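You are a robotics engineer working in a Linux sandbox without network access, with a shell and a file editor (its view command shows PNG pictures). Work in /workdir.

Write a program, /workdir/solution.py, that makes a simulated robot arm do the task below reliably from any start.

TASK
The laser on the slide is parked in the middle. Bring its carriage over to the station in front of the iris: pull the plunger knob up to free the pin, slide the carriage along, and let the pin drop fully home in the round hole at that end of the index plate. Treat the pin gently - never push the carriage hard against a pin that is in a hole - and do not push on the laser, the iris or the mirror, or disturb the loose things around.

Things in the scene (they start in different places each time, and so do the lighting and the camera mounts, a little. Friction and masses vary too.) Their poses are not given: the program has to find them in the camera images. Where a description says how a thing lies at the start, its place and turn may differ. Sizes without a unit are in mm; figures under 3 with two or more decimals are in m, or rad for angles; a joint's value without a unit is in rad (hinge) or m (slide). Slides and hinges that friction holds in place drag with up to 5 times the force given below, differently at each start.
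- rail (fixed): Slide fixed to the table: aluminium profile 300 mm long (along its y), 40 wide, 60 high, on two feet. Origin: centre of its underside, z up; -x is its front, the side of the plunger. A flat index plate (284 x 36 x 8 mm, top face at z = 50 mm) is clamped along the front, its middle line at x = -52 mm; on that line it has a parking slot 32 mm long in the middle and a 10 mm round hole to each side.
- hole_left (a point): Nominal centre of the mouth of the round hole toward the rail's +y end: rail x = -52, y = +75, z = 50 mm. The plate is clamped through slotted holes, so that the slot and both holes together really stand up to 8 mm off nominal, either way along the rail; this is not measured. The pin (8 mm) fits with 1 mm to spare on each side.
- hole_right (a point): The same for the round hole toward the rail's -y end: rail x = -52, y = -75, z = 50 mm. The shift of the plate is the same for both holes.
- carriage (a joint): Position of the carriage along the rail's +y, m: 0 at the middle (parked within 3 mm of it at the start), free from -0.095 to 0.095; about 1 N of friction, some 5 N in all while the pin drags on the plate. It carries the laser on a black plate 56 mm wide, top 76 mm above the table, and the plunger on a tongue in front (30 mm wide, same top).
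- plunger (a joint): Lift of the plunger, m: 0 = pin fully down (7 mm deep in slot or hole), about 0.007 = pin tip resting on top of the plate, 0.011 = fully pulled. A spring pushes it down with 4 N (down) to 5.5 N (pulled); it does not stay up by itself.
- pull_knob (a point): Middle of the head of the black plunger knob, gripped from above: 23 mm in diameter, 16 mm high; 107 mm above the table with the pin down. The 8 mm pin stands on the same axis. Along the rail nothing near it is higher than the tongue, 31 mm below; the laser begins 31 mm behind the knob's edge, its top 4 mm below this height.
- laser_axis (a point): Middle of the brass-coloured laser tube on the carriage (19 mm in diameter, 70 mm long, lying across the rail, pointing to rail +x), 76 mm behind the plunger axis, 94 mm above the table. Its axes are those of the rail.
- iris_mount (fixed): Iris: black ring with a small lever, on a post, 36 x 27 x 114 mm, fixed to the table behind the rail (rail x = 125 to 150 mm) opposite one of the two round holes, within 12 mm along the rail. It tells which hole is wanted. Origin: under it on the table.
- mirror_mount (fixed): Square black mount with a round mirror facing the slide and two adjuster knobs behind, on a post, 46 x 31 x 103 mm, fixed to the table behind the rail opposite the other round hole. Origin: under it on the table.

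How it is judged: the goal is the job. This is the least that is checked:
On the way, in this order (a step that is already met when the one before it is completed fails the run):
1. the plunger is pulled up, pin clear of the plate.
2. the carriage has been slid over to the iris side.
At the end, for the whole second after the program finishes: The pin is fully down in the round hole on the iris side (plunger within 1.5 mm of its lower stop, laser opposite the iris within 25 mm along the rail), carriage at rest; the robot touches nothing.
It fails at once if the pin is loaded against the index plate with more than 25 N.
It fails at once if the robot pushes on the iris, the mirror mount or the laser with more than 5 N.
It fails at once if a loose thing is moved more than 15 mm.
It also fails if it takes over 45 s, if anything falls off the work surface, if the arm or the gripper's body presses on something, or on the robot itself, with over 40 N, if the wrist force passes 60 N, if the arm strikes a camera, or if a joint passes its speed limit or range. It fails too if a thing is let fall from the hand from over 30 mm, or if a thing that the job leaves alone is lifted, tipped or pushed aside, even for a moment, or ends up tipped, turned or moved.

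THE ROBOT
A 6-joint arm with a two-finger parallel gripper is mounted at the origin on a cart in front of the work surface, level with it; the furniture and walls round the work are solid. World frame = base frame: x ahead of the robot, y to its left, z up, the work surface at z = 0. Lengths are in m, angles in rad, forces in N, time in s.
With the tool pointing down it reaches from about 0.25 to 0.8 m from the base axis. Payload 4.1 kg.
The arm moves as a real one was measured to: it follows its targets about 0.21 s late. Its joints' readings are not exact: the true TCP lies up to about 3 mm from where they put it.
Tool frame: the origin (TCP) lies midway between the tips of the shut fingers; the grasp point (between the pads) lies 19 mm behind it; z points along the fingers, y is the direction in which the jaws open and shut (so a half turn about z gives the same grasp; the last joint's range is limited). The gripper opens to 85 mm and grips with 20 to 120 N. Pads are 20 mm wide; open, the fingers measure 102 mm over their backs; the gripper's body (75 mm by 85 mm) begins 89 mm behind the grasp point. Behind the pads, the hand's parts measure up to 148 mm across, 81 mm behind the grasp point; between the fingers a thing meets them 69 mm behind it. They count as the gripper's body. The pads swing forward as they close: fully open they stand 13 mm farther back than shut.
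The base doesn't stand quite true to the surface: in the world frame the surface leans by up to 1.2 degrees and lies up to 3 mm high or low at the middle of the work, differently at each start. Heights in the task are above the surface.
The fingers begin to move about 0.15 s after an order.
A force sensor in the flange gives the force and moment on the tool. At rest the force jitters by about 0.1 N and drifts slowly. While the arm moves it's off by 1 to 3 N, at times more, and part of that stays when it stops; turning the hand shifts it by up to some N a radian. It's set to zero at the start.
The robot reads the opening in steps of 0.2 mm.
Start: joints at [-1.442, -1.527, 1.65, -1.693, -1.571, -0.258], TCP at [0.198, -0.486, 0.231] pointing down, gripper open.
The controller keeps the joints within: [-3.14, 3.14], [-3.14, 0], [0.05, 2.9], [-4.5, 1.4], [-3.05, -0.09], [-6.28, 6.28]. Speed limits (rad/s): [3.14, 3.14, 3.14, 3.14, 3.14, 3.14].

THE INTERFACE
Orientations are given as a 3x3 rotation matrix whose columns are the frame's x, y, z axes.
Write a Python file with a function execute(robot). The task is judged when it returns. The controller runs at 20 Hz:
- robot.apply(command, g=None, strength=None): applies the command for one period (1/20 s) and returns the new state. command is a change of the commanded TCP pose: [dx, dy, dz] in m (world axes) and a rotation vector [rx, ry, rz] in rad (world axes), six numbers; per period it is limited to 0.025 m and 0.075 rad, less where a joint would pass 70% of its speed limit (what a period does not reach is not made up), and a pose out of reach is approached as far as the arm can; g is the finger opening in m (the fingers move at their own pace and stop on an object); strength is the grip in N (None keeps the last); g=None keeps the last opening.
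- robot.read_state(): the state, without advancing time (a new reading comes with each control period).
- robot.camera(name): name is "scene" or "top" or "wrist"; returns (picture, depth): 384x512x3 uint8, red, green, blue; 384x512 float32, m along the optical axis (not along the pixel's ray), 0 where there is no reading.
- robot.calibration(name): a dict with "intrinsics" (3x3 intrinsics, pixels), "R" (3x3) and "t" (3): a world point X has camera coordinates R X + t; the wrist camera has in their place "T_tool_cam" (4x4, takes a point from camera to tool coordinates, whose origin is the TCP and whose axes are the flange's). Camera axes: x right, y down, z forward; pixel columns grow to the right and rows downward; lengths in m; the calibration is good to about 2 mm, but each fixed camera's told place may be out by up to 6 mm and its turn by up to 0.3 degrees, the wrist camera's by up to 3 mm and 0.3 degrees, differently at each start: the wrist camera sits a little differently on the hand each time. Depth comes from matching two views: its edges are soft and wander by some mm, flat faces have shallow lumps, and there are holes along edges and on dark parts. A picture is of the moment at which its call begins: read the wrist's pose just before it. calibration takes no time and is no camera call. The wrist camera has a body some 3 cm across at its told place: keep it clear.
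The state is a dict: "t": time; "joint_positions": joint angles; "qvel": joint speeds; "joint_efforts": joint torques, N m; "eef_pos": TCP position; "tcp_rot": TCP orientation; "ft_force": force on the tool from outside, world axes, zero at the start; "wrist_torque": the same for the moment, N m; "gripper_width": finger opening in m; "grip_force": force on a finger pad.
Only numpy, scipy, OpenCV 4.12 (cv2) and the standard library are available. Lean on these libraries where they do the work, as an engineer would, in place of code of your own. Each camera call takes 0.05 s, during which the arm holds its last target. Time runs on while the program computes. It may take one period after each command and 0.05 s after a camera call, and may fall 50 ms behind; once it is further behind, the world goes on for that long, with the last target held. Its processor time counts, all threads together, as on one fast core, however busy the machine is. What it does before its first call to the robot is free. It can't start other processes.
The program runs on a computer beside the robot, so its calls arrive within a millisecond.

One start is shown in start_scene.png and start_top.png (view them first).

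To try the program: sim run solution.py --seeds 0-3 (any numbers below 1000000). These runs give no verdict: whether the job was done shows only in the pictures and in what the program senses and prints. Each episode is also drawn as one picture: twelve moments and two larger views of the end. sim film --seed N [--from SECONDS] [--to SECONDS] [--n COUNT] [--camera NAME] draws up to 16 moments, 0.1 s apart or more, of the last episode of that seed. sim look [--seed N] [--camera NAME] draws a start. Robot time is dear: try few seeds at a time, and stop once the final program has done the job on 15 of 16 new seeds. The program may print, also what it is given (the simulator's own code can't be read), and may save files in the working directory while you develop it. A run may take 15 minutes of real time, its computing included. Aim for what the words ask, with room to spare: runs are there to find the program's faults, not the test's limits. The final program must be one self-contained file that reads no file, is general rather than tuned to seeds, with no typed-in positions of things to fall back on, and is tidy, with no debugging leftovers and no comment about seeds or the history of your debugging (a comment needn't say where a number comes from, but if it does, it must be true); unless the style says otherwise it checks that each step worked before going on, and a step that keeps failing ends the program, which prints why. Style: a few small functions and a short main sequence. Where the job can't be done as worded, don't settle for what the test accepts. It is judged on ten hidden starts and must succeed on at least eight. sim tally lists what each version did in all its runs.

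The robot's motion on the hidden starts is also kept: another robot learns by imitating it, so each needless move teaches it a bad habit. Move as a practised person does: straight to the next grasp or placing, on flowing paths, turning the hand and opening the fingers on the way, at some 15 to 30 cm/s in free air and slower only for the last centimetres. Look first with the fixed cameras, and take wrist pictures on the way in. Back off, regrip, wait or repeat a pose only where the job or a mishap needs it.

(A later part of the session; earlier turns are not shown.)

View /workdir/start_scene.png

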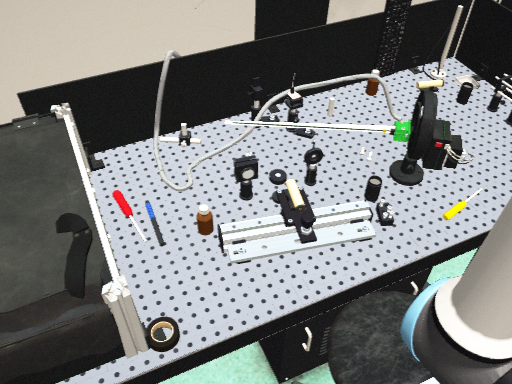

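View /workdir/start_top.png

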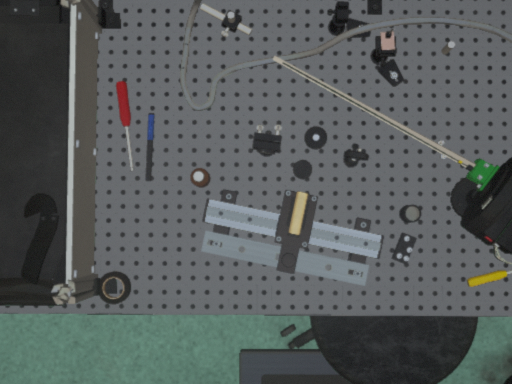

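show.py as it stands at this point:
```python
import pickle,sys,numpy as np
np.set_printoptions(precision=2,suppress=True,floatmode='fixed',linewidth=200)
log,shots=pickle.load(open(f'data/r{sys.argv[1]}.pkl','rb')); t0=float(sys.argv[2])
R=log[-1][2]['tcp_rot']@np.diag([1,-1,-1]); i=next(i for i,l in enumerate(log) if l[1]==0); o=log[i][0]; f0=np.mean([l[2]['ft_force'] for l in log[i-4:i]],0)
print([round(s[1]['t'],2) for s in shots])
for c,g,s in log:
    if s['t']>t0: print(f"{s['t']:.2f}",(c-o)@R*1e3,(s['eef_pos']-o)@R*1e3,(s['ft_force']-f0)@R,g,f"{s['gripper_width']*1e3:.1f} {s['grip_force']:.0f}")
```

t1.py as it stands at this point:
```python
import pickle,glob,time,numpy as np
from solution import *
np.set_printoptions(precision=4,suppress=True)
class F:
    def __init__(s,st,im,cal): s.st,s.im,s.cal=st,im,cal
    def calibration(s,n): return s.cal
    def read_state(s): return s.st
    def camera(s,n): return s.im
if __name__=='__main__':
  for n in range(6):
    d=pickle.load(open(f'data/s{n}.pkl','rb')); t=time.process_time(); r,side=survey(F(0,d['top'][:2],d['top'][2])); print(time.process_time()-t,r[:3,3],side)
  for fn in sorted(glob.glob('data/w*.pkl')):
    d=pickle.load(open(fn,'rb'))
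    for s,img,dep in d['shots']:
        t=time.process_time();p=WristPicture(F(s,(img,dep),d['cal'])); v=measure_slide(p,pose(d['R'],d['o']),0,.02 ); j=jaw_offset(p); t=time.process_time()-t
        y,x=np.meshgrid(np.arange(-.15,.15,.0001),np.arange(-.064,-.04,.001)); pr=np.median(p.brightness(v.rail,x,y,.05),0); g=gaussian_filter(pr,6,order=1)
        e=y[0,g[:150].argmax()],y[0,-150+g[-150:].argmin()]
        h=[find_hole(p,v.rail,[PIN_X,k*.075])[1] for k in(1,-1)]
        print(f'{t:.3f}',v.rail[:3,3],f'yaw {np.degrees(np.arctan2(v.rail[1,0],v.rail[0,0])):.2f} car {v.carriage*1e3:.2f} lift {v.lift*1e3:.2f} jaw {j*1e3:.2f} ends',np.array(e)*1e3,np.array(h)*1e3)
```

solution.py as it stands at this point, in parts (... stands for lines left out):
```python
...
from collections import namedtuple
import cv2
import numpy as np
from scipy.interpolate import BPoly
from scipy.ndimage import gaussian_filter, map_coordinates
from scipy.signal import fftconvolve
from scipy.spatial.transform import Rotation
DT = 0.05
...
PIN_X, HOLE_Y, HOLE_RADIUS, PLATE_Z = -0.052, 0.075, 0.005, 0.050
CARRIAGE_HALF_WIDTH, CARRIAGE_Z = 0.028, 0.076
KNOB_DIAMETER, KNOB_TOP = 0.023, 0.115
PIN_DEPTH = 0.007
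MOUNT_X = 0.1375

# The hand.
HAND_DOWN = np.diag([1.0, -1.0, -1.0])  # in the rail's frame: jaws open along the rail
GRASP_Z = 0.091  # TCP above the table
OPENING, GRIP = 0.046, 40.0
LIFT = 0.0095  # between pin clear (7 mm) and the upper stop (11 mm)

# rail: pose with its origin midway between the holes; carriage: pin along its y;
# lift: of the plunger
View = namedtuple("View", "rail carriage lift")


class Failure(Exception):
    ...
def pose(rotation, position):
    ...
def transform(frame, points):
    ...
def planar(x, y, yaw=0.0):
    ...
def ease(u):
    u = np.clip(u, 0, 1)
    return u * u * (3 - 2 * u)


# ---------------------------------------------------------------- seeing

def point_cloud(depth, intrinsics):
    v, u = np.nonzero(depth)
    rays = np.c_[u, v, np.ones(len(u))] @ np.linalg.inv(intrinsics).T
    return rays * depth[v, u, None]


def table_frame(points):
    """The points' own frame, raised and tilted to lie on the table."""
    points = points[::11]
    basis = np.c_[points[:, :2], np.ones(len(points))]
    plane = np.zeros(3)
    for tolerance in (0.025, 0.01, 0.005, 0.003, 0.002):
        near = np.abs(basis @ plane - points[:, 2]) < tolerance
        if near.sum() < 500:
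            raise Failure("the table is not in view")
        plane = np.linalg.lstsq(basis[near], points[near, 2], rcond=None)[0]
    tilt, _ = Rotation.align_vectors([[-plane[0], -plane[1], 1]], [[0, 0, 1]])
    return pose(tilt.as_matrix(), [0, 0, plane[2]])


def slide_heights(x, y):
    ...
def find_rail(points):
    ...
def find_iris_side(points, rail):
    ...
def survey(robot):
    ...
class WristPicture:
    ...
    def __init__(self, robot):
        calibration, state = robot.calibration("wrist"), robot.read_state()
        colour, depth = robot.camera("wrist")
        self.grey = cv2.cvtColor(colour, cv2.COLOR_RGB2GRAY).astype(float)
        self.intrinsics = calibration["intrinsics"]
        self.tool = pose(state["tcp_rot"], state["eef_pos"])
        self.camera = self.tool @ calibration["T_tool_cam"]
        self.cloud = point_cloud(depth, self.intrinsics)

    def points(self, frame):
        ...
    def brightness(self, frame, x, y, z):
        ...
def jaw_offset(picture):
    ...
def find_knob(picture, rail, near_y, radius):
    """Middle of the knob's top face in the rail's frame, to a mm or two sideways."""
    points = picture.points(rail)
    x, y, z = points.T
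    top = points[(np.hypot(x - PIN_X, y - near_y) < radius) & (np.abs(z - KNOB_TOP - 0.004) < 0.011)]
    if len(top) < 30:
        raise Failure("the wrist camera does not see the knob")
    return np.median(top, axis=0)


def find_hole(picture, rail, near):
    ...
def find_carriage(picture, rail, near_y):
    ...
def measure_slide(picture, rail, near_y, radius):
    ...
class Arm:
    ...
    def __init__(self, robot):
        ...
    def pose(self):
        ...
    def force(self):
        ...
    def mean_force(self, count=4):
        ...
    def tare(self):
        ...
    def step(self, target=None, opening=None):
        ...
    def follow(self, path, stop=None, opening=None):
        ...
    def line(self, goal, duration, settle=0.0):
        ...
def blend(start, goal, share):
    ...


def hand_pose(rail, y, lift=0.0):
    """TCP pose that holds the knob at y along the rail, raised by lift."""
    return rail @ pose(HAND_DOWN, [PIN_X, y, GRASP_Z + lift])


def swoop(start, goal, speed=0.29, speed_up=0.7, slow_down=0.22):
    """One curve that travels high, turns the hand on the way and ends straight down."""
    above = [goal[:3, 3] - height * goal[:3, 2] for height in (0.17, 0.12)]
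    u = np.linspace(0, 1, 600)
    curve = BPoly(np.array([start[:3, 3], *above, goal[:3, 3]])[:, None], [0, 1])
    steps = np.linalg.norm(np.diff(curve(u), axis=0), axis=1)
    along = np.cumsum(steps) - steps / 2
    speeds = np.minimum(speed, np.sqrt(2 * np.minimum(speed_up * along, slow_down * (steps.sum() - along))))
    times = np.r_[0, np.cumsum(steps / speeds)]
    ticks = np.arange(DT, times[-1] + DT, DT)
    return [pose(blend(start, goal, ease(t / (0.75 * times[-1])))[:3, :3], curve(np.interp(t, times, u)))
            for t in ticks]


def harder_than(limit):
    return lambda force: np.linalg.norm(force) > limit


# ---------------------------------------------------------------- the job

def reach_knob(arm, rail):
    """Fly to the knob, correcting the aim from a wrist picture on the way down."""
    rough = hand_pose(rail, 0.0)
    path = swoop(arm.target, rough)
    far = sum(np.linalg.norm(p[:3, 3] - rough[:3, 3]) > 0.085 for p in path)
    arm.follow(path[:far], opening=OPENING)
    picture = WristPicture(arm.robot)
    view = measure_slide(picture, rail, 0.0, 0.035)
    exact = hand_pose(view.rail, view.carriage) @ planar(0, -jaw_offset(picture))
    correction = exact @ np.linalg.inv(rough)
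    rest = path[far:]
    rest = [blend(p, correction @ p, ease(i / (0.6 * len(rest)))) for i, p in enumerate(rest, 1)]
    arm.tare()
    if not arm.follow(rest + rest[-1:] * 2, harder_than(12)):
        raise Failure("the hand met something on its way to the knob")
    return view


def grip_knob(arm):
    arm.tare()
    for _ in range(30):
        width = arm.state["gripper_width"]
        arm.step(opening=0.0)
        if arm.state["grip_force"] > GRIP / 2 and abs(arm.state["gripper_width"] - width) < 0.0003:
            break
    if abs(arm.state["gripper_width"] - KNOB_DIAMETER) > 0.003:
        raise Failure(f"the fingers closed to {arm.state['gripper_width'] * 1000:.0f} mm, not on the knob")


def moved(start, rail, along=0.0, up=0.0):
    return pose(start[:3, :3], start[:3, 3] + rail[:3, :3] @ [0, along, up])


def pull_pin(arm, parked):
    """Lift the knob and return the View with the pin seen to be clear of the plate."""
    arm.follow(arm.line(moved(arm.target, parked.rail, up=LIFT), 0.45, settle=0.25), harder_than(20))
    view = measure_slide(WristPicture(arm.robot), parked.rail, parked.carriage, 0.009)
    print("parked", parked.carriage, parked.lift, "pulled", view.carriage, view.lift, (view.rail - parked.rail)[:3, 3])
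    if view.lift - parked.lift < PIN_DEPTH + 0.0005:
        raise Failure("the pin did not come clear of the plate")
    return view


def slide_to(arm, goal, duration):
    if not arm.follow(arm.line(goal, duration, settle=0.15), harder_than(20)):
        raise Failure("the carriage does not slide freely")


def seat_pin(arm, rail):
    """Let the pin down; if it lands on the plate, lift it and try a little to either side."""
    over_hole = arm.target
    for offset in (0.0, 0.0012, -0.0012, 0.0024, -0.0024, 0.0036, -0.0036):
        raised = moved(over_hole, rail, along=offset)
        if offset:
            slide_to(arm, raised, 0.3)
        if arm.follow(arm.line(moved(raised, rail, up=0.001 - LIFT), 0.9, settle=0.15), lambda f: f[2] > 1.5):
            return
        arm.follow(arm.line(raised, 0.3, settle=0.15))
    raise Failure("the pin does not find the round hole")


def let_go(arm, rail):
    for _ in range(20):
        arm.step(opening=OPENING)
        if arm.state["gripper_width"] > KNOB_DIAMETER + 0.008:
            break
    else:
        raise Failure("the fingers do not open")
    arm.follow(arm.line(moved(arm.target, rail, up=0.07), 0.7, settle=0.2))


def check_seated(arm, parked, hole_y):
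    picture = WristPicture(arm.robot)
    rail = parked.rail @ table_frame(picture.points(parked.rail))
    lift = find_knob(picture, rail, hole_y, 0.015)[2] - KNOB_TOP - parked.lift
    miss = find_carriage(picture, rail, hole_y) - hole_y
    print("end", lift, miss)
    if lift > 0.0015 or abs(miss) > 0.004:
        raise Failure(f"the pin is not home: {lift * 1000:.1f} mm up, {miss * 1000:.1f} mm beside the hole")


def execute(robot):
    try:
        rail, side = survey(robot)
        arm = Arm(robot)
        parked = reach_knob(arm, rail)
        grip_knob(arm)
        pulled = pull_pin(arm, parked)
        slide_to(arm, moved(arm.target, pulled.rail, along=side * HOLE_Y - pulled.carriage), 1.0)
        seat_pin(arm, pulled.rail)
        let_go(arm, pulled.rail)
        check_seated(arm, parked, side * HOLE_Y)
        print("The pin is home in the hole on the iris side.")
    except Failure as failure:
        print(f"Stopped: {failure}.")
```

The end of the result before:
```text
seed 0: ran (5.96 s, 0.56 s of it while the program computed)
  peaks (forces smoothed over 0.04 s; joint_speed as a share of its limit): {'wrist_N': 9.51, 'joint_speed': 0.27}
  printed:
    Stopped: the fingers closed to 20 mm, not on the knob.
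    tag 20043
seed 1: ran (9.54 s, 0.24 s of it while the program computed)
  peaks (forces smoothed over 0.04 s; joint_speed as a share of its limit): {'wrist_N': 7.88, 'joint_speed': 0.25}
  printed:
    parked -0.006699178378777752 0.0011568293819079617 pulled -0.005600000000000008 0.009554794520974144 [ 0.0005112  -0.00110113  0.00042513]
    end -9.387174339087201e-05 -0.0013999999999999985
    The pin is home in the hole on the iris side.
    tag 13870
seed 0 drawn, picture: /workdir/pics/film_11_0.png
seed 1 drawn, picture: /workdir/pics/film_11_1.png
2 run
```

```bash
cd /workdir; python3 show.py 20043 3.3; python3 show.py 13870 3.0
```

View /workdir/pics/film_11_1.png

```text
[0.0, 3.04]
3.31 [ 1.19 -7.18 71.02] [ -4.51 -20.12  89.72] [ 0.05 -0.38  0.21] None 46.0 0
3.36 [ 2.12 -4.47 63.11] [ -3.03 -17.13  86.19] [-0.68 -0.52  0.28] None 46.0 0
3.41 [ 2.48 -2.66 55.54] [ -1.50 -14.01  81.42] [-1.14  0.24  0.82] None 46.0 0
3.46 [ 2.42 -1.50 48.41] [ -0.19 -10.99  75.59] [-0.17  0.96  0.82] None 46.0 0
3.51 [ 2.09 -0.80 41.78] [ 0.82 -8.31 69.11] [ 0.52  0.97 -0.61] None 46.0 0
3.56 [ 1.61 -0.41 35.65] [ 1.48 -6.08 62.37] [ 0.21 -0.50 -0.34] None 46.0 0
3.61 [ 1.08 -0.21 30.01] [ 1.82 -4.32 55.59] [-0.29  0.87 -1.54] None 46.0 0
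3.66 [ 0.58 -0.11 24.85] [ 1.88 -2.99 49.01] [-0.64  0.27 -0.65] None 46.0 0
3.71 [ 0.20 -0.07 20.13] [ 1.73 -2.03 42.70] [-0.31 -0.16 -0.18] None 46.0 0
3.76 [ 0.00 -0.05 15.82] [ 1.46 -1.36 36.77] [0.08 0.34 0.28] None 46.0 0
3.81 [-0.00 -0.02 11.94] [ 1.13 -0.91 31.22] [-0.05  0.03 -0.58] None 46.0 0
3.86 [ 0.00 -0.01  8.59] [ 0.83 -0.61 26.10] [-0.22  0.30 -0.01] None 46.0 0
3.91 [ 0.00 -0.00  5.79] [ 0.59 -0.40 21.39] [ 0.29  0.57 -0.57] None 46.0 0
3.96 [0.00 0.00 3.54] [ 0.41 -0.26 17.13] [-0.46  0.77 -0.24] None 46.0 0
4.01 [0.00 0.00 1.84] [ 0.27 -0.17 13.35] [-0.22  1.09 -0.17] None 46.0 0
4.06 [0.00 0.00 0.70] [ 0.18 -0.11 10.07] [-0.21  0.46  0.46] None 46.0 0
4.11 [0.00 0.00 0.08] [ 0.10 -0.07  7.32] [0.03 0.33 0.10] None 46.0 0
4.16 [0.00 0.00 0.00] [ 0.05 -0.04  5.13] [-0.29 -0.54 -0.20] None 46.0 0
4.21 [0.00 0.00 0.00] [ 0.08 -0.03  3.48] [0.08 0.31 0.01] None 46.0 0
4.26 [0.00 0.00 0.00] [-0.00 -0.03  2.22] [ 0.18 -0.10  0.09] None 46.0 0
4.31 [0.00 0.00 0.00] [-0.02 -0.02  1.41] [ 0.01  0.29 -0.58] 0.0 46.0 0
4.36 [0.00 0.00 0.00] [-0.03 -0.01  0.88] [-0.25  0.40 -0.49] 0.0 46.0 0
4.41 [0.00 0.00 0.00] [-0.02 -0.00  0.56] [-0.28  0.58 -0.16] 0.0 46.0 0
4.46 [0.00 0.00 0.00] [-0.01 -0.01  0.35] [-0.20  0.35 -0.29] 0.0 40.0 0
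4.51 [0.00 0.00 0.00] [-0.01 -0.01  0.22] [-0.25  0.17 -0.30] 0.0 32.6 0
4.56 [0.00 0.00 0.00] [-0.00 -0.00  0.13] [-0.04  0.50 -0.23] 0.0 25.1 0
4.61 [0.00 0.00 0.00] [0.20 0.12 0.36] [-5.36  1.94  9.91] 0.0 19.9 42
4.66 [0.00 0.00 0.00] [0.13 0.13 0.39] [-3.95  1.67  8.40] 0.0 19.9 42
[0.0, 2.55, 4.79, 8.19]
3.04 [ 0.38  1.25 31.51] [-1.23 -0.30 56.59] [-0.11 -0.43  0.54] None 46.0 0
3.09 [ 0.24  0.75 26.40] [-0.56  0.38 50.16] [-0.20  0.34 -0.21] None 46.0 0
3.14 [ 0.10  0.31 21.70] [-0.14  0.69 43.99] [0.09 0.19 0.97] None 46.0 0
3.19 [ 0.00  0.03 17.37] [ 0.09  0.74 38.15] [ 0.40 -0.35  0.02] None 46.0 0
3.24 [-0.01 -0.03 13.35] [ 0.17  0.58 32.68] [ 0.16  0.49 -0.07] None 46.0 0
3.29 [-0.00 -0.01  9.79] [ 0.18  0.43 27.57] [0.63 0.49 0.23] None 46.0 0
3.34 [ 0.00 -0.00  6.79] [ 0.17  0.29 22.84] [-0.69  0.16  0.22] None 46.0 0
3.39 [ 0.00 -0.00  4.33] [ 0.14  0.18 18.50] [-0.03 -0.45  0.79] None 46.0 0
3.44 [ 0.00 -0.00  2.42] [ 0.11  0.10 14.61] [ 0.04 -0.30  1.61] None 46.0 0
3.49 [ 0.00 -0.00  1.07] [ 0.07  0.07 11.18] [ 0.08 -0.30  0.09] None 46.0 0
3.54 [ 0.00 -0.00  0.30] [0.04 0.04 8.26] [-0.42  0.14 -0.16] None 46.0 0
3.59 [0.00 0.00 0.00] [0.02 0.03 5.87] [ 0.19  0.20 -0.03] None 46.0 0
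3.64 [0.00 0.00 0.00] [0.01 0.02 4.02] [ 0.55 -0.20 -0.06] None 46.0 0
3.69 [0.00 0.00 0.00] [0.00 0.02 2.64] [-0.32 -0.15  0.25] None 46.0 0
3.74 [0.00 0.00 0.00] [-0.03  0.02  1.68] [0.32 0.18 0.62] 0.0 46.0 0
3.79 [0.00 0.00 0.00] [-0.02  0.02  1.06] [0.24 0.41 0.44] 0.0 46.0 0
3.84 [0.00 0.00 0.00] [-0.02  0.01  0.66] [-0.07  0.30  0.58] 0.0 46.0 0
3.89 [0.00 0.00 0.00] [-0.02  0.02  0.42] [-0.00  0.15  0.62] 0.0 40.0 0
3.94 [0.00 0.00 0.00] [-0.01  0.01  0.26] [-0.03  0.25  0.46] 0.0 32.6 0
3.99 [0.00 0.00 0.00] [-0.01  0.00  0.16] [-0.15  0.31  0.75] 0.0 25.1 0
4.04 [0.00 0.00 0.00] [ 0.17 -0.25  0.37] [-4.21  0.31  8.74] 0.0 20.3 41
4.09 [0.00 0.00 0.00] [ 0.12 -0.23  0.38] [-3.23 -0.16  7.81] 0.0 20.3 41
4.14 [ 0.00 -0.00  0.33] [ 0.12 -0.23  0.37] [-3.28 -0.16  7.98] None 20.3 41
4.19 [ 0.00 -0.00  1.20] [ 0.11 -0.23  0.39] [-3.19 -0.46  7.26] None 20.3 41
4.24 [ 0.00 -0.00  2.46] [ 0.05 -0.21  0.46] [-1.78 -0.71  3.55] None 20.3 41
4.29 [ 0.00 -0.00  3.96] [-0.06 -0.16  0.61] [ 0.76 -1.59 -3.72] None 20.3 40
4.34 [ 0.00 -0.00  5.54] [-0.10 -0.16  1.06] [ 1.47 -2.01 -4.14] None 20.3 40
4.39 [ 0.00 -0.00  7.04] [-0.11 -0.15  1.89] [ 1.29 -1.97 -4.28] None 20.3 40
4.44 [ 0.00 -0.00  8.30] [-0.11 -0.15  2.96] [ 1.48 -2.34 -4.69] None 20.3 40
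4.49 [ 0.00 -0.00  9.17] [-0.11 -0.14  4.17] [ 1.68 -1.90 -4.94] None 20.3 40
4.54 [ 0.00 -0.00  9.50] [-0.11 -0.13  5.39] [ 1.70 -2.19 -5.11] None 20.3 40
4.59 [ 0.00 -0.00  9.50] [-0.11 -0.13  6.51] [ 1.49 -2.20 -5.10] None 20.3 40
4.64 [ 0.00 -0.00  9.50] [-0.11 -0.13  7.41] [ 1.58 -2.26 -4.73] None 20.3 40
4.69 [ 0.00 -0.00  9.50] [-0.11 -0.13  8.05] [ 1.37 -2.31 -5.04] None 20.3 40
4.74 [ 0.00 -0.00  9.50] [-0.11 -0.13  8.48] [ 1.72 -2.12 -4.87] None 20.3 40
4.79 [ 0.00 -0.00  9.50] [-0.12 -0.12  8.76] [ 1.33 -1.84 -4.59] None 20.3 40
4.89 [0.00 0.58 9.50] [-0.11 -0.12  9.07] [ 1.63 -1.77 -4.61] None 20.3 40
4.94 [0.00 2.26 9.50] [-0.08 -0.05  9.15] [ 2.09 -2.39 -4.59] None 20.3 40
4.99 [0.00 4.90 9.50] [-0.08  0.09  9.22] [ 1.48 -4.78 -4.55] None 20.3 40
5.04 [0.00 8.38 9.50] [-0.08  0.62  9.27] [ 1.38 -5.08 -4.28] None 20.3 40
5.09 [ 0.00 12.59  9.50] [-0.07  1.86  9.29] [ 1.33 -5.36 -4.25] None 20.3 40
5.14 [ 0.00 17.41  9.50] [-0.06  3.83  9.31] [ 1.84 -5.98 -3.99] None 20.3 40
5.19 [ 0.00 22.71  9.50] [-0.05  6.51  9.31] [ 1.42 -5.99 -3.72] None 20.3 40
5.24 [ 0.00 28.37  9.50] [-0.05  9.88  9.31] [ 1.53 -5.24 -5.01] None 20.3 40
5.29 [ 0.00 34.27  9.50] [-0.03 13.87  9.31] [ 0.56 -6.43 -4.62] None 20.3 40
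5.34 [ 0.00 40.30  9.50] [-0.02 18.42  9.30] [ 0.51 -6.48 -4.54] None 20.3 40
5.39 [ 0.00 46.32  9.50] [-0.00 23.41  9.29] [ 0.31 -6.23 -5.23] None 20.3 40
5.44 [ 0.00 52.23  9.50] [ 0.01 28.74  9.30] [ 1.05 -6.31 -4.59] None 20.3 40
5.49 [ 0.00 57.89  9.49] [ 0.02 34.31  9.28] [ 1.10 -6.08 -4.66] None 20.3 40
5.54 [ 0.00 63.19  9.49] [ 0.04 39.99  9.29] [ 1.68 -6.18 -3.91] None 20.3 40
5.59 [ 0.00 68.01  9.49] [ 0.03 45.67  9.27] [ 1.04 -5.37 -4.80] None 20.3 40
5.64 [ 0.00 72.22  9.49] [ 0.04 51.23  9.27] [ 1.50 -5.74 -4.90] None 20.3 40
5.69 [ 0.00 75.70  9.49] [ 0.04 56.55  9.28] [ 0.72 -5.78 -4.92] None 20.3 40
5.74 [ 0.00 78.34  9.49] [ 0.04 61.52  9.28] [ 0.99 -4.89 -4.54] None 20.3 40
5.79 [ 0.00 80.01  9.49] [ 0.03 66.01  9.28] [ 1.33 -5.20 -4.95] None 20.3 40
5.84 [ 0.00 80.60  9.49] [ 0.02 69.89  9.28] [ 1.89 -5.18 -4.47] None 20.3 40
5.89 [ 0.00 80.60  9.49] [ 0.02 73.06  9.30] [ 1.53 -4.54 -5.06] None 20.3 40
5.94 [ 0.00 80.60  9.49] [ 0.01 75.44  9.31] [ 1.71 -4.40 -4.59] None 20.3 40
5.99 [ 0.00 80.60  9.49] [ 0.00 77.10  9.31] [ 1.10 -4.74 -4.55] None 20.3 40
6.04 [ 0.00 80.60  9.42] [ 0.00 78.20  9.32] [ 2.21 -5.01 -4.31] None 20.3 40
6.09 [ 0.00 80.60  9.20] [-0.00 78.92  9.31] [ 2.46 -4.56 -4.51] None 20.3 40
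6.14 [ 0.00 80.60  8.86] [-0.01 79.37  9.28] [ 2.23 -4.61 -4.47] None 20.3 40
6.19 [ 0.00 80.60  8.42] [ 0.01 79.65  9.20] [ 2.27 -4.64 -4.56] None 20.3 40
6.24 [ 0.00 80.60  7.89] [-0.00 79.84  9.03] [ 2.09 -4.68 -4.17] None 20.3 40
6.29 [ 0.00 80.60  7.29] [-0.00 79.96  8.78] [ 2.11 -4.54 -4.25] None 20.3 40
6.34 [ 0.00 80.60  6.64] [-0.00 80.01  8.44] [ 1.68 -4.37 -4.23] None 20.3 40
6.39 [ 0.00 80.60  5.95] [ 0.00 80.06  8.02] [ 1.74 -4.47 -3.78] None 20.3 40
6.44 [ 0.00 80.60  5.24] [ 0.01 80.08  7.53] [ 2.10 -4.46 -3.82] None 20.3 40
6.49 [-0.00 80.60  4.54] [ 0.00 80.11  6.97] [ 2.02 -4.78 -3.95] None 20.3 40
6.54 [-0.00 80.60  3.85] [ 0.01 80.11  6.37] [ 2.02 -4.42 -3.52] None 20.3 40
6.59 [-0.00 80.60  3.20] [ 0.01 80.12  5.74] [ 2.20 -4.58 -3.49] None 20.3 40
6.64 [-0.00 80.60  2.60] [ 0.01 80.12  5.08] [ 2.05 -4.63 -3.12] None 20.3 40
6.69 [-0.00 80.60  2.07] [ 0.01 80.12  4.42] [ 1.91 -4.58 -2.57] None 20.3 40
6.74 [-0.00 80.60  1.62] [ 0.02 80.12  3.79] [ 2.03 -4.79 -2.76] None 20.3 40
6.79 [-0.00 80.60  1.28] [ 0.02 80.13  3.19] [ 2.23 -4.59 -3.15] None 20.3 40
6.84 [-0.00 80.60  1.07] [ 0.02 80.13  2.64] [ 1.99 -4.26 -3.31] None 20.3 40
6.89 [-0.00 80.60  0.99] [ 0.02 80.12  2.17] [ 2.09 -4.66 -2.96] None 20.3 40
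6.94 [-0.00 80.60  0.99] [ 0.02 80.13  1.77] [ 2.46 -4.23 -2.98] None 20.3 40
6.99 [-0.00 80.60  0.99] [ 0.02 80.12  1.48] [ 2.49 -4.40 -3.07] None 20.3 40
7.04 [-0.00 80.60  0.99] [ 0.01 80.13  1.27] [ 2.53 -4.45 -3.06] None 20.3 40
7.09 [-0.00 80.60  0.99] [ 0.02 80.13  1.13] [ 2.46 -4.61 -3.01] 0.046 20.3 40
7.14 [-0.00 80.60  0.99] [ 0.02 80.13  1.05] [ 2.41 -4.64 -2.95] 0.046 20.3 40
7.19 [-0.00 80.60  0.99] [ 0.03 80.13  0.99] [ 1.99 -4.49 -2.92] 0.046 20.3 40
7.24 [-0.00 80.60  0.99] [-0.02 80.33  0.94] [0.01 0.07 0.76] 0.046 26.3 0
7.29 [-0.00 80.60  0.99] [-0.01 80.54  0.98] [ 0.03 -0.29  1.10] 0.046 33.6 0
7.34 [-0.00 80.60  2.01] [-0.01 80.58  1.00] [0.06 0.17 1.03] None 41.2 0
7.39 [-0.00 80.60  4.87] [-0.03 80.60  1.07] [-0.15 -0.28  0.80] None 45.8 0
7.44 [ 0.00 80.60  9.26] [-0.07 80.61  1.50] [-0.32  0.04  0.82] None 46.0 0
7.49 [ 0.01 80.60 14.87] [-0.10 80.61  2.66] [-0.11 -0.12  0.50] None 46.0 0
7.54 [ 0.02 80.60 21.40] [-0.12 80.61  4.79] [-0.64  0.04  0.18] None 46.0 0
7.59 [ 0.02 80.60 28.54] [-0.10 80.60  8.02] [-0.30 -0.09 -0.31] None 46.0 0
7.64 [ 0.03 80.60 35.99] [-0.03 80.58 12.31] [-0.51 -0.27  0.21] None 46.0 0
7.69 [ 0.04 80.60 43.44] [ 0.05 80.58 17.51] [-0.40 -0.65  0.06] None 46.0 0
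7.74 [ 0.04 80.60 50.58] [ 0.14 80.57 23.45] [-0.44 -0.70  1.64] None 46.0 0
7.79 [ 0.05 80.60 57.12] [ 0.24 80.56 29.90] [-0.90 -0.58  1.20] None 46.0 0
7.84 [ 0.06 80.60 62.73] [ 0.33 80.54 36.59] [-0.51  1.11  0.94] None 46.0 0
7.89 [ 0.06 80.60 67.12] [ 0.39 80.53 43.24] [0.02 0.07 0.24] None 46.0 0
7.94 [ 0.06 80.60 69.97] [ 0.43 80.53 49.57] [ 0.44 -0.51  1.81] None 46.0 0
7.99 [ 0.06 80.60 70.99] [ 0.46 80.53 55.30] [-0.11  0.30  2.05] None 46.0 0
8.04 [ 0.06 80.60 70.99] [ 0.45 80.53 60.10] [-0.66  0.21  0.76] None 46.0 0
8.09 [ 0.06 80.60 70.99] [ 0.42 80.54 63.76] [-0.21  0.22  1.24] None 46.0 0
8.14 [ 0.06 80.60 70.99] [ 0.35 80.55 66.32] [0.21 0.15 1.32] None 46.0 0
8.19 [ 0.06 80.60 70.99] [ 0.27 80.57 68.00] [0.11 0.58 0.55] None 46.0 0
```

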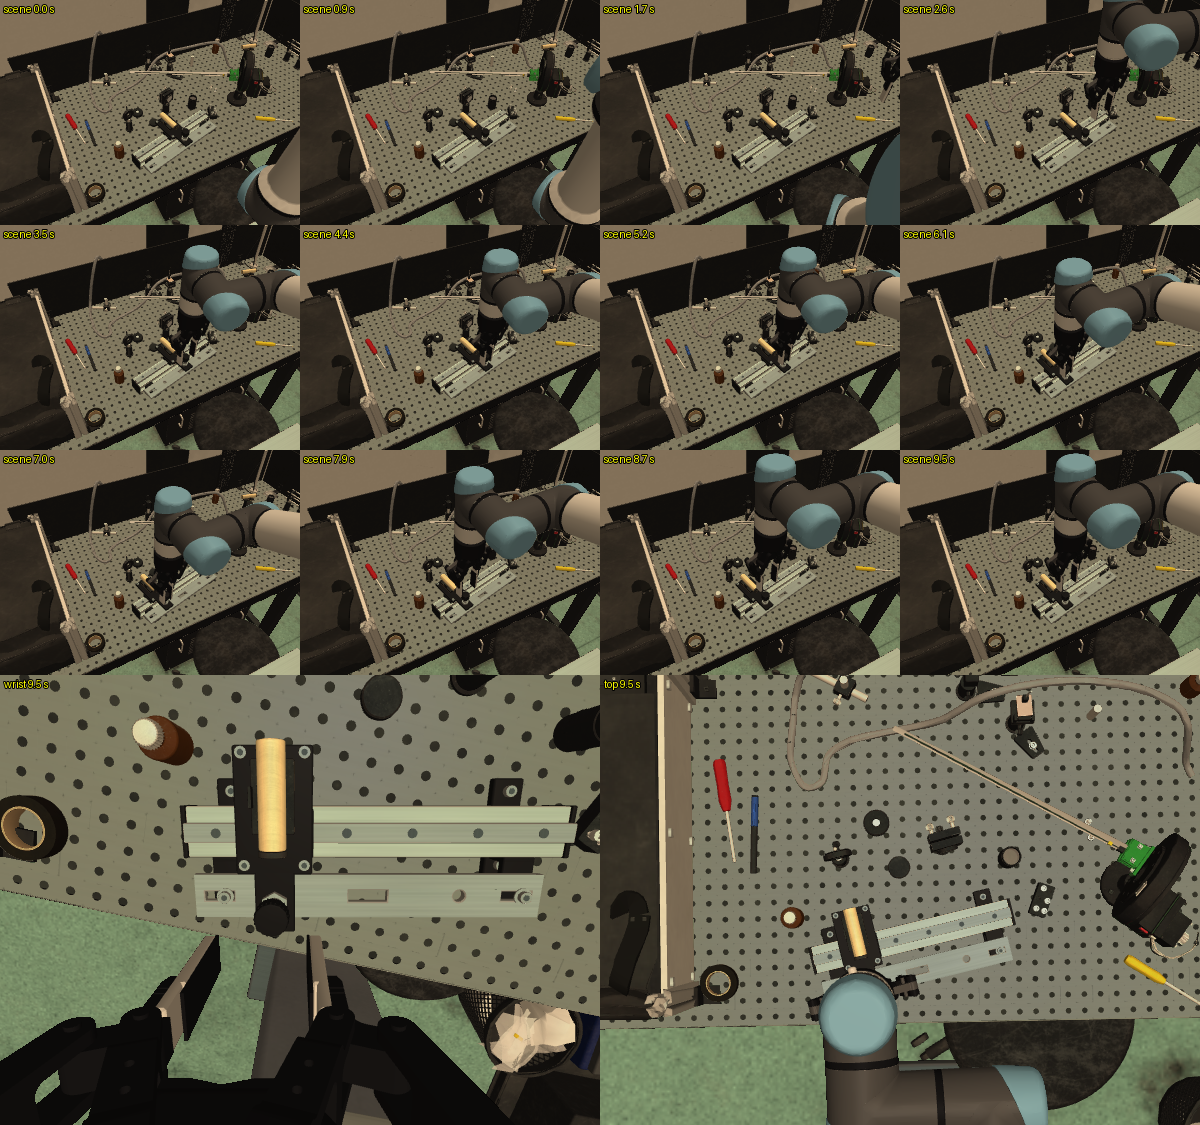

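```bash
cd /workdir; python3 - <<'E'
s=open('solution.py').read()
s=s[:s.index('# ---------------------------------------------------------------- the job')]
s=s.replace("""OPENING, GRIP = 0.046, 40.0
LIFT = 0.0095  # between""","""OPENING, GRIP = 0.046, 30.0
LAG = 0.0003  # about how far friction keeps the carriage behind the commanded pose
LIFT = 0.010  # between""")
s=s.replace('''def point_cloud(depth, intrinsics):
    v, u = np.nonzero(depth)
''','''def point_cloud(depth, intrinsics, stride=1):
    v, u = stride * np.array(np.nonzero(depth[::stride, ::stride]))
''').replace("point_cloud(depth, self.intrinsics)","point_cloud(depth, self.intrinsics, stride=2)").replace("points[::11]","points[::7]").replace("< 50:","< 20:").replace("len(top) < 30","len(top) < 15")
s=s.replace('''def swoop(''','''def moved(start, rail, along=0.0, up=0.0):
    return pose(start[:3, :3], start[:3, 3] + rail[:3, :3] @ [0, along, up])


def swoop(''')
s+='''# ---------------------------------------------------------------- the job

def retry(step, tries=3):
    for _ in range(tries - 1):
        try:
            return step()
        except Failure as failure:
            print(f"Trying again: {failure}.")
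    return step()


def aim(robot, rail):
    """The View of the parked slide and the TCP pose that centres the jaws on the knob."""
    picture = WristPicture(robot)
    view = measure_slide(picture, rail, 0.0, 0.035)
    return view, hand_pose(view.rail, view.carriage) @ planar(0, -jaw_offset(picture))


def reach_knob(arm, rail):
    """Fly to the knob, correcting the aim from a wrist picture on the way down."""
    rough = hand_pose(rail, 0.0)
    path = swoop(arm.target, rough)
    far = sum(np.linalg.norm(p[:3, 3] - rough[:3, 3]) > 0.085 for p in path)
    arm.follow(path[:far], opening=OPENING)
    view, exact = retry(lambda: aim(arm.robot, rail))
    correction, rest = exact @ np.linalg.inv(rough), path[far:]
    rest = [blend(p, correction @ p, ease(i / (0.6 * len(rest)))) for i, p in enumerate(rest, 1)]
    arm.tare()
    if not arm.follow(rest + [exact], harder_than(12)):
        raise Failure("the hand met something on its way to the knob")
    return view


def close_jaws(arm):
    arm.tare()
    for _ in range(20):
        arm.step(opening=0.0)
        if arm.state["grip_force"] > GRIP / 2:
            break
    if not 0.7 * KNOB_DIAMETER < arm.state["gripper_width"] < 1.15 * KNOB_DIAMETER:
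        raise Failure("the fingers did not close on the knob")


def open_jaws(arm):
    for _ in range(20):
        arm.step(opening=OPENING)
        if arm.state["gripper_width"] > KNOB_DIAMETER + 0.002:
            return
    raise Failure("the fingers do not open")


def pull_pin(arm, parked):
    """Grip and lift the knob. Returns the View with the pin seen to be clear of the plate."""
    grasp = arm.target
    try:
        close_jaws(arm)
        arm.follow(arm.line(moved(grasp, parked.rail, up=LIFT), 0.4, settle=0.25), harder_than(20))
        view = retry(lambda: measure_slide(WristPicture(arm.robot), parked.rail, parked.carriage, 0.009))
        print("parked", parked.carriage, parked.lift, "pulled", view.carriage, view.lift-parked.lift, (view.rail - parked.rail)[:3, 3]) #DBG
        if view.lift - parked.lift < PIN_DEPTH + 0.0005:
            raise Failure("the pin did not come clear of the plate")
        return view
    except Failure:
        open_jaws(arm)
        arm.follow(arm.line(grasp, 0.4, settle=0.2))
        raise


def slide_to(arm, goal, duration):
    if not arm.follow(arm.line(goal, duration, settle=0.15), harder_than(20)):
        raise Failure("the carriage does not slide freely")


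def lower_pin(arm, rail):
    """Let the pin down, creeping past the plate's face. False if it lands on the plate."""
    times, lifts = (0, 0.25, 0.85, 1.2, 1.4), (LIFT, PIN_DEPTH + 0.0008, PIN_DEPTH - 0.0013, 0.001, 0.001)
    path = [moved(arm.target, rail, up=np.interp(t, times, lifts) - LIFT) for t in np.arange(DT, times[-1], DT)]
    hanging = arm.mean_force()[2]
    return arm.follow(path, lambda force: force[2] > hanging + 4.5)


def seat_pin(arm, rail):
    """Lower the pin into the hole; after a miss, lift it and try a little to either side."""
    over_hole = raised = arm.target
    for offset in (0.0, 0.0014, -0.0014, 0.0028, -0.0028):
        if offset:
            print("Trying again: the pin landed on the plate.")
            arm.follow(arm.line(raised, 0.25, settle=0.15))
            raised = moved(over_hole, rail, along=offset)
            slide_to(arm, raised, 0.25)
        if lower_pin(arm, rail):
            return
    raise Failure("the pin does not find the round hole")


def check_seated(robot, parked, hole_y):
    picture = WristPicture(robot)
    rail = parked.rail @ table_frame(picture.points(parked.rail))
    lift = find_knob(picture, rail, hole_y, 0.015)[2] - KNOB_TOP - parked.lift
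    miss = find_carriage(picture, rail, hole_y) - hole_y
    print("end", lift, miss) #DBG
    if lift > 0.0015 or abs(miss) > 0.005:
        raise Failure(f"the pin is not home: {lift * 1000:.1f} mm up, {miss * 1000:.1f} mm beside the hole")


def execute(robot):
    try:
        rail, side = retry(lambda: survey(robot))
        arm = Arm(robot)
        parked = reach_knob(arm, rail)
        pulled = retry(lambda: pull_pin(arm, parked))
        travel = side * (HOLE_Y + LAG) - pulled.carriage
        slide_to(arm, moved(arm.target, pulled.rail, along=travel), 0.9)
        seat_pin(arm, pulled.rail)
        open_jaws(arm)
        arm.follow(arm.line(moved(arm.target, pulled.rail, up=0.06), 0.55, settle=0.2))
        retry(lambda: check_seated(robot, parked, side * HOLE_Y))
        print("The pin is home in the hole on the iris side.")
    except Failure as failure:
        print(f"Stopped: {failure}.")
'''
open('solution.py','w').write(s)
E
(cat solution.py harness.txt; echo 'LAG=-0.002') > miss.py; sim run miss.py --seeds 0,2
```

```text
seed 0: ran (11.02 s, 0.07 s of it while the program computed)
  peaks (forces smoothed over 0.04 s; joint_speed as a share of its limit): {'wrist_N': 8.74, 'joint_speed': 0.27}
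  printed:
    parked -0.0074104264806058445 6.063234651339233e-05 pulled -0.006050201580625067 0.00871631792957589 [ 0.00094801 -0.00118775 -0.00061333]
    Trying again: the pin landed on the plate.
    end 0.0001659176414568475 -0.0023999999999999994
    The pin is home in the hole on the iris side.
    tag 20043
seed 2: ran (12.47 s, 0.37 s of it while the program computed)
  peaks (forces smoothed over 0.04 s; joint_speed as a share of its limit): {'wrist_N': 8.15, 'joint_speed': 0.25}
  printed:
    parked -0.008313615746118233 0.0007137873687185631 pulled -0.007298945063617633 0.008866159947981483 [ 0.00010668 -0.00117233  0.00020469]
    Trying again: the pin landed on the plate.
    Trying again: the pin landed on the plate.
    end -0.00015319649769374166 -0.0003000000000000086
    The pin is home in the hole on the iris side.
    tag 25609
seed 0 drawn, picture: /workdir/pics/film_13_0.png
seed 2 drawn, picture: /workdir/pics/film_13_2.png
2 run
```

```bash
cd /workdir; python3 show.py 20043 3.7 | head -130
cat > ev.py <<'E'
import pickle,sys,numpy as np
from solution import *
from t1 import F
def ends(p,rail):
    y,x=np.meshgrid(np.arange(-.147,.147,.0001),np.arange(-.064,-.04,.001)); pr=np.median(p.brightness(rail,x,y,.05),0); g=gaussian_filter(pr,6,order=1)
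    return np.array([y[0,g[:100].argmax()],y[0,-100+g[-100:].argmin()]])
tiles=[]
for tag in sys.argv[1:]:
    log,shots=pickle.load(open(f'data/r{tag}.pkl','rb'))
    rail,side=survey(F(0,shots[0][2],shots[0][3]))
    P=[WristPicture(F(s[1],s[2],s[3])) for s in shots[1:]]
    v0=measure_slide(P[0],rail,0,.035); v1=measure_slide(P[1],v0.rail,v0.carriage,.009)
    r=v1.rail@table_frame(P[-1].points(v1.rail)); c=find_carriage(P[-1],r,side*.075); e=ends(P[-1],r); e1=ends(P[1],v1.rail); e0=ends(P[0],v0.rail)
    k=1 if side>0 else 0
    sc=(e1[1]-e1[0])/.284
    inhand=(np.linalg.inv(P[1].tool)@v1.rail@[PIN_X,v1.carriage,.107,1])
    print(tag,side,f'ends mid far {e0.mean()*1e3:.2f} near {e1.mean()*1e3:.2f} scale {sc:.4f} car {v0.carriage*1e3:.2f} {v1.carriage*1e3:.2f} jaw {jaw_offset(P[0])*1e3:.2f} inhand {inhand[0]*1e3:.1f} {inhand[1]*1e3:.2f} overshoot(by near end) {(67-side*(e[k]-c)/sc*1e3):.2f}')
E
python3 ev.py 20043 25609 13870
```

```text
[0.0, 2.67, 4.72, 9.67]
3.72 [0.00 0.00 0.00] [ 0.08 -0.03  3.49] [0.06 0.26 0.12] None 46.0 0
3.77 [0.00 0.00 0.00] [-0.00 -0.03  2.23] [0.18 0.13 0.27] 0.0 46.0 0
3.82 [0.00 0.00 0.00] [-0.02 -0.02  1.41] [0.63 0.20 0.40] 0.0 46.0 0
3.87 [0.00 0.00 0.00] [-0.03 -0.01  0.89] [0.20 0.05 0.28] 0.0 46.0 0
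3.92 [0.00 0.00 0.00] [-0.01 -0.01  0.56] [0.20 0.22 0.04] 0.0 40.0 0
3.97 [0.00 0.00 0.00] [-0.01 -0.01  0.35] [0.03 0.17 0.29] 0.0 32.6 0
4.02 [0.00 0.00 0.00] [-0.01 -0.01  0.22] [-0.18  0.44  0.47] 0.0 25.1 0
4.07 [0.00 0.00 0.00] [0.18 0.11 0.41] [-4.52  1.75  9.47] 0.0 20.7 32
4.12 [0.00 0.00 0.43] [0.13 0.11 0.41] [-3.37  1.41  8.67] None 20.7 32
4.17 [0.00 0.00 1.56] [0.13 0.12 0.43] [-3.32  1.48  7.75] None 20.7 32
4.22 [0.00 0.00 3.16] [0.03 0.12 0.50] [-1.23  1.47  3.30] None 20.7 32
4.27 [0.00 0.00 5.00] [-0.09  0.12  0.72] [ 1.83  1.17 -4.14] None 20.7 31
4.32 [0.00 0.00 6.84] [-0.11  0.10  1.35] [ 2.33  1.52 -4.78] None 20.7 31
4.37 [0.01 0.00 8.44] [-0.13  0.09  2.39] [ 1.98  1.39 -5.59] None 20.7 31
4.42 [0.01 0.00 9.57] [-0.12  0.09  3.69] [ 2.00  1.56 -5.56] None 20.7 31
4.47 [ 0.01  0.00 10.00] [-0.12  0.10  5.08] [ 2.31  1.50 -6.08] None 20.7 31
4.52 [ 0.01  0.00 10.00] [-0.12  0.10  6.40] [ 2.12  1.21 -5.75] None 20.7 31
4.57 [ 0.01  0.00 10.00] [-0.11  0.11  7.47] [ 2.29  1.26 -5.55] None 20.7 31
4.62 [ 0.01  0.00 10.00] [-0.12  0.12  8.25] [ 1.70  1.08 -5.44] None 20.7 31
4.67 [ 0.01  0.00 10.00] [-0.12  0.13  8.77] [ 1.78  0.93 -5.62] None 20.7 31
4.72 [ 0.01  0.00 10.00] [-0.13  0.13  9.12] [ 1.90  1.42 -5.20] None 20.7 31
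4.82 [ 0.01  0.71 10.00] [-0.12  0.13  9.49] [ 1.99  1.39 -5.37] None 20.7 31
4.87 [ 0.01  2.71 10.00] [-0.12  0.22  9.59] [ 1.94  0.78 -5.09] None 20.7 31
4.92 [ 0.02  5.86 10.00] [-0.10  0.39  9.65] [ 2.31 -1.52 -5.08] None 20.7 31
4.97 [ 0.02  9.98 10.00] [-0.09  0.92  9.68] [ 1.95 -3.76 -4.99] None 20.7 31
5.02 [ 0.03 14.91 10.00] [-0.09  2.39  9.70] [ 1.80 -4.35 -5.20] None 20.7 31
5.07 [ 0.04 20.49 10.00] [-0.07  4.71  9.71] [ 1.79 -4.82 -5.61] None 20.7 31
5.12 [ 0.05 26.57 10.00] [-0.06  7.86  9.71] [ 0.82 -4.40 -5.20] None 20.7 31
5.17 [ 0.06 32.97 10.00] [-0.05 11.80  9.71] [ 0.43 -5.83 -5.50] None 20.7 31
5.22 [ 0.07 39.53 10.00] [-0.03 16.42  9.64] [ 1.63 -5.41 -4.66] None 20.7 31
5.27 [ 0.08 46.09  9.99] [-0.00 21.62  9.67] [ 1.33 -5.62 -4.88] None 20.7 31
5.32 [ 0.10 52.48  9.99] [ 0.00 27.27  9.66] [ 0.98 -4.70 -6.07] None 20.7 31
5.37 [ 0.11 58.56  9.99] [ 0.02 33.22  9.65] [ 0.41 -4.39 -4.64] None 20.7 31
5.42 [ 0.12 64.14  9.99] [ 0.03 39.33  9.65] [ 0.13 -3.89 -5.91] None 20.7 31
5.47 [ 0.12 69.07  9.99] [ 0.05 45.42  9.64] [-0.10 -4.12 -4.90] None 20.7 31
5.52 [ 0.13 73.20  9.99] [ 0.06 51.36  9.64] [-0.30 -4.69 -4.15] None 20.7 31
5.57 [ 0.14 76.34  9.99] [ 0.06 56.98  9.63] [ 0.03 -4.28 -4.48] None 20.7 31
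5.62 [ 0.14 78.35  9.99] [ 0.06 62.12  9.63] [ 0.31 -3.03 -4.69] None 20.7 31
5.67 [ 0.14 79.05  9.99] [ 0.05 66.64  9.64] [ 1.70 -3.32 -4.33] None 20.7 31
5.72 [ 0.14 79.05  9.99] [ 0.04 70.33  9.66] [ 1.58 -3.65 -4.81] None 20.7 31
5.77 [ 0.14 79.05  9.99] [ 0.04 73.13  9.68] [ 1.79 -3.03 -4.99] None 20.7 31
5.82 [ 0.14 79.05  9.99] [ 0.04 75.07  9.67] [ 1.81 -2.77 -4.91] None 20.7 31
5.87 [ 0.14 79.05  9.55] [ 0.03 76.37  9.67] [ 1.97 -3.01 -4.85] None 20.7 31
5.92 [ 0.14 79.05  9.11] [ 0.02 77.21  9.63] [ 2.17 -3.10 -4.74] None 20.7 31
5.97 [ 0.14 79.05  8.67] [ 0.02 77.75  9.51] [ 2.03 -3.30 -4.39] None 20.7 31
6.02 [ 0.14 79.05  8.23] [ 0.03 78.09  9.29] [ 1.80 -2.74 -4.67] None 20.7 31
6.07 [ 0.14 79.05  7.79] [ 0.02 78.31  9.00] [ 1.88 -2.79 -4.37] None 20.7 31
6.12 [ 0.14 79.05  7.62] [ 0.03 78.44  8.66] [ 1.78 -2.80 -4.74] None 20.7 31
6.17 [ 0.14 79.05  7.44] [ 0.03 78.52  8.31] [ 1.58 -2.81 -4.40] None 20.7 31
6.22 [ 0.14 79.05  7.27] [ 0.03 78.57  7.98] [ 1.82 -3.23 -4.47] None 20.7 31
6.27 [ 0.14 79.05  7.09] [ 0.03 78.61  7.70] [ 1.77 -3.27 -4.65] None 20.7 31
6.32 [ 0.14 79.05  6.92] [ 0.04 78.62  7.46] [ 1.86 -3.06 -4.56] None 20.7 31
6.37 [ 0.14 79.05  6.74] [ 0.03 78.64  7.24] [ 1.85 -2.96 -4.49] None 20.7 31
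6.42 [ 0.14 79.05  6.57] [ 0.03 78.65  7.04] [ 1.88 -2.76 -4.65] None 20.7 31
6.47 [ 0.14 79.05  6.39] [ 0.08 78.66  6.90] [ 0.54 -2.96 -0.65] None 20.7 31
6.52 [ 0.14 79.05  6.22] [ 0.12 78.67  6.83] [-0.46 -3.23  1.54] None 20.7 32
6.57 [ 0.12 78.67  6.83] [ 0.16 78.68  6.76] [-1.44 -3.47  3.65] None 20.7 32
6.62 [ 0.12 78.71  7.16] [ 0.19 78.64  6.74] [-1.60 -2.83  4.37] None 20.7 32
6.67 [ 0.13 78.80  7.94] [ 0.17 78.58  6.78] [-0.99 -2.95  2.62] None 20.7 32
6.72 [ 0.13 78.92  8.88] [ 0.10 78.54  6.87] [-0.02 -2.62 -0.73] None 20.7 32
6.77 [ 0.14 79.01  9.66] [ 0.02 78.53  7.06] [ 1.83 -2.43 -5.06] None 20.7 31
6.82 [ 0.14 79.05  9.99] [ 0.01 78.54  7.47] [ 2.20 -2.35 -5.38] None 20.7 31
6.87 [ 0.14 79.05  9.99] [ 0.01 78.58  8.01] [ 1.94 -2.25 -5.15] None 20.7 31
6.92 [ 0.14 79.05  9.99] [ 0.00 78.60  8.51] [ 1.52 -2.42 -5.08] None 20.7 31
6.97 [ 0.14 79.05  9.99] [ 0.01 78.61  8.89] [ 1.50 -2.70 -5.16] None 20.7 31
7.02 [ 0.14 79.20  9.99] [ 0.01 78.62  9.16] [ 1.61 -2.70 -5.23] None 20.7 31
7.07 [ 0.14 79.54  9.99] [ 0.00 78.66  9.34] [ 1.62 -2.77 -5.12] None 20.7 31
7.12 [ 0.14 79.96  9.99] [-0.00 78.75  9.46] [ 1.61 -2.73 -5.11] None 20.7 31
7.17 [ 0.14 80.31  9.99] [ 0.02 78.87  9.54] [ 1.85 -2.62 -4.87] None 20.7 31
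7.22 [ 0.14 80.45  9.99] [ 0.02 79.07  9.59] [ 1.71 -2.65 -5.22] None 20.7 31
7.27 [ 0.14 80.45  9.99] [ 0.02 79.32  9.62] [ 1.59 -2.53 -5.32] None 20.7 31
7.32 [ 0.14 80.45  9.99] [ 0.02 79.55  9.64] [ 1.98 -2.82 -5.23] None 20.7 31
7.37 [ 0.14 80.45  9.99] [ 0.02 79.72  9.65] [ 1.93 -2.65 -5.30] None 20.7 31
7.42 [ 0.14 80.45  9.55] [ 0.02 79.84  9.65] [ 1.73 -2.77 -5.36] None 20.7 31
7.47 [ 0.14 80.45  9.11] [ 0.02 79.92  9.63] [ 1.87 -3.08 -5.09] None 20.7 31
7.52 [ 0.14 80.45  8.67] [ 0.03 79.97  9.50] [ 1.99 -2.94 -5.00] None 20.7 31
7.57 [ 0.14 80.45  8.23] [ 0.03 80.00  9.29] [ 2.00 -2.82 -4.83] None 20.7 31
7.62 [ 0.14 80.45  7.79] [ 0.04 80.02  9.01] [ 1.94 -2.73 -4.72] None 20.7 31
7.67 [ 0.14 80.45  7.62] [ 0.03 80.04  8.66] [ 1.94 -2.66 -5.10] None 20.7 31
7.72 [ 0.14 80.45  7.44] [ 0.03 80.05  8.30] [ 2.28 -2.58 -4.68] None 20.7 31
7.77 [ 0.14 80.45  7.27] [ 0.03 80.05  7.98] [ 2.13 -2.67 -4.65] None 20.7 31
7.82 [ 0.14 80.45  7.09] [ 0.03 80.06  7.70] [ 2.21 -2.40 -4.62] None 20.7 31
7.87 [ 0.14 80.45  6.92] [ 0.03 80.06  7.46] [ 2.15 -2.74 -4.43] None 20.7 31
7.92 [ 0.14 80.45  6.74] [ 0.04 80.06  7.24] [ 2.10 -2.17 -4.37] None 20.7 31
7.97 [ 0.14 80.45  6.57] [ 0.04 80.06  7.03] [ 1.98 -2.77 -4.51] None 20.7 31
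8.02 [ 0.14 80.45  6.39] [ 0.03 80.06  6.84] [ 2.00 -2.93 -4.22] None 20.7 31
8.07 [ 0.14 80.45  6.22] [ 0.04 80.06  6.65] [ 1.99 -2.58 -4.28] None 20.7 31
8.12 [ 0.14 80.45  6.04] [ 0.03 80.06  6.47] [ 1.97 -2.55 -4.22] None 20.7 31
8.17 [ 0.14 80.45  5.87] [ 0.04 80.06  6.29] [ 1.88 -2.65 -4.18] None 20.7 31
8.22 [ 0.14 80.45  5.69] [ 0.04 80.06  6.11] [ 1.86 -2.70 -4.02] None 20.7 31
8.27 [ 0.14 80.45  5.02] [ 0.04 80.06  5.94] [ 1.95 -2.53 -4.12] None 20.7 31
8.32 [ 0.14 80.45  4.35] [ 0.04 80.06  5.72] [ 1.82 -2.63 -3.83] None 20.7 31
8.37 [ 0.14 80.45  3.68] [ 0.05 80.06  5.41] [ 1.59 -3.10 -3.88] None 20.7 31
8.42 [ 0.13 80.45  3.00] [ 0.05 80.07  4.99] [ 1.56 -2.74 -3.52] None 20.7 31
8.47 [ 0.13 80.45  2.33] [ 0.06 80.07  4.50] [ 1.33 -2.83 -3.38] None 20.7 31
8.52 [ 0.13 80.45  1.66] [ 0.05 80.07  3.94] [ 1.43 -2.62 -3.55] None 20.7 31
8.57 [ 0.13 80.45  0.99] [ 0.06 80.06  3.33] [ 1.81 -2.72 -3.43] None 20.7 31
8.62 [ 0.13 80.45  0.99] [ 0.05 80.07  2.70] [ 1.37 -3.35 -3.36] None 20.7 31
8.67 [ 0.13 80.45  0.99] [ 0.06 80.06  2.12] [ 1.46 -3.13 -3.53] None 20.7 31
8.72 [ 0.13 80.45  0.99] [ 0.06 80.07  1.67] [ 1.69 -2.91 -3.07] None 20.7 31
8.77 [ 0.13 80.45  0.99] [ 0.05 80.06  1.34] [ 1.93 -2.80 -3.53] 0.046 20.7 31
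8.82 [ 0.13 80.45  0.99] [ 0.05 80.06  1.13] [ 1.50 -2.61 -3.80] 0.046 20.7 31
8.87 [ 0.13 80.45  0.99] [ 0.06 80.07  1.00] [ 1.60 -2.70 -3.62] 0.046 20.7 31
8.92 [ 0.13 80.45  0.99] [ 0.06 80.23  0.95] [-0.06  0.19  0.82] 0.046 26.7 0
8.97 [ 0.13 80.45  2.39] [ 0.12 80.40  1.03] [-0.08  0.03  0.82] None 34.0 0
9.02 [ 0.14 80.45  6.22] [ 0.09 80.43  1.13] [0.08 0.15 0.59] None 41.6 0
9.07 [ 0.15 80.45 11.94] [ 0.05 80.42  1.70] [-0.24 -0.19 -0.02] None 45.8 0
9.12 [ 0.15 80.45 19.02] [ 0.02 80.39  3.23] [-0.25 -0.23 -0.22] None 46.0 0
9.17 [ 0.16 80.45 26.91] [ 0.00 80.39  6.03] [ 0.37  0.12 -0.61] None 46.0 0
9.22 [ 0.18 80.45 35.07] [ 0.04 80.42 10.15] [-0.36 -0.55 -0.94] None 46.0 0
9.27 [ 0.19 80.45 42.96] [ 0.15 80.44 15.49] [ 0.84  0.13 -0.17] None 46.0 0
9.32 [ 0.19 80.46 50.04] [ 0.27 80.45 21.73] [ 0.30  0.23 -0.61] None 46.0 0
9.37 [ 0.20 80.46 55.76] [ 0.40 80.47 28.53] [ 0.38  0.29 -0.22] None 46.0 0
9.42 [ 0.21 80.46 59.59] [ 0.50 80.48 35.43] [ 0.08 -0.04  0.70] None 46.0 0
9.47 [ 0.21 80.46 60.99] [ 0.59 80.49 41.98] [ 0.38 -0.49  0.66] None 46.0 0
9.52 [ 0.21 80.46 60.99] [ 0.63 80.50 47.68] [-0.20  0.34  0.28] None 46.0 0
9.57 [ 0.21 80.46 60.99] [ 0.62 80.50 52.12] [ 0.34 -0.06  0.94] None 46.0 0
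9.62 [ 0.21 80.46 60.99] [ 0.55 80.50 55.23] [ 0.84 -0.00  0.89] None 46.0 0
9.67 [ 0.21 80.46 60.99] [ 0.47 80.49 57.32] [-0.12 -0.37  0.87] None 46.0 0
20043 1 ends mid far 1.95 near 2.25 scale 1.0109 car -7.41 -6.05 jaw 1.62 inhand 1.0 1.60 overshoot(by near end) -0.36
25609 -1 ends mid far -0.05 near -0.20 scale 1.0021 car -8.31 -7.30 jaw 1.21 inhand 0.2 1.21 overshoot(by near end) -0.76
13870 1 ends mid far 0.20 near 0.40 scale 1.0049 car -6.69 -5.55 jaw -1.06 inhand 0.4 -1.11 overshoot(by near end) -0.77
```

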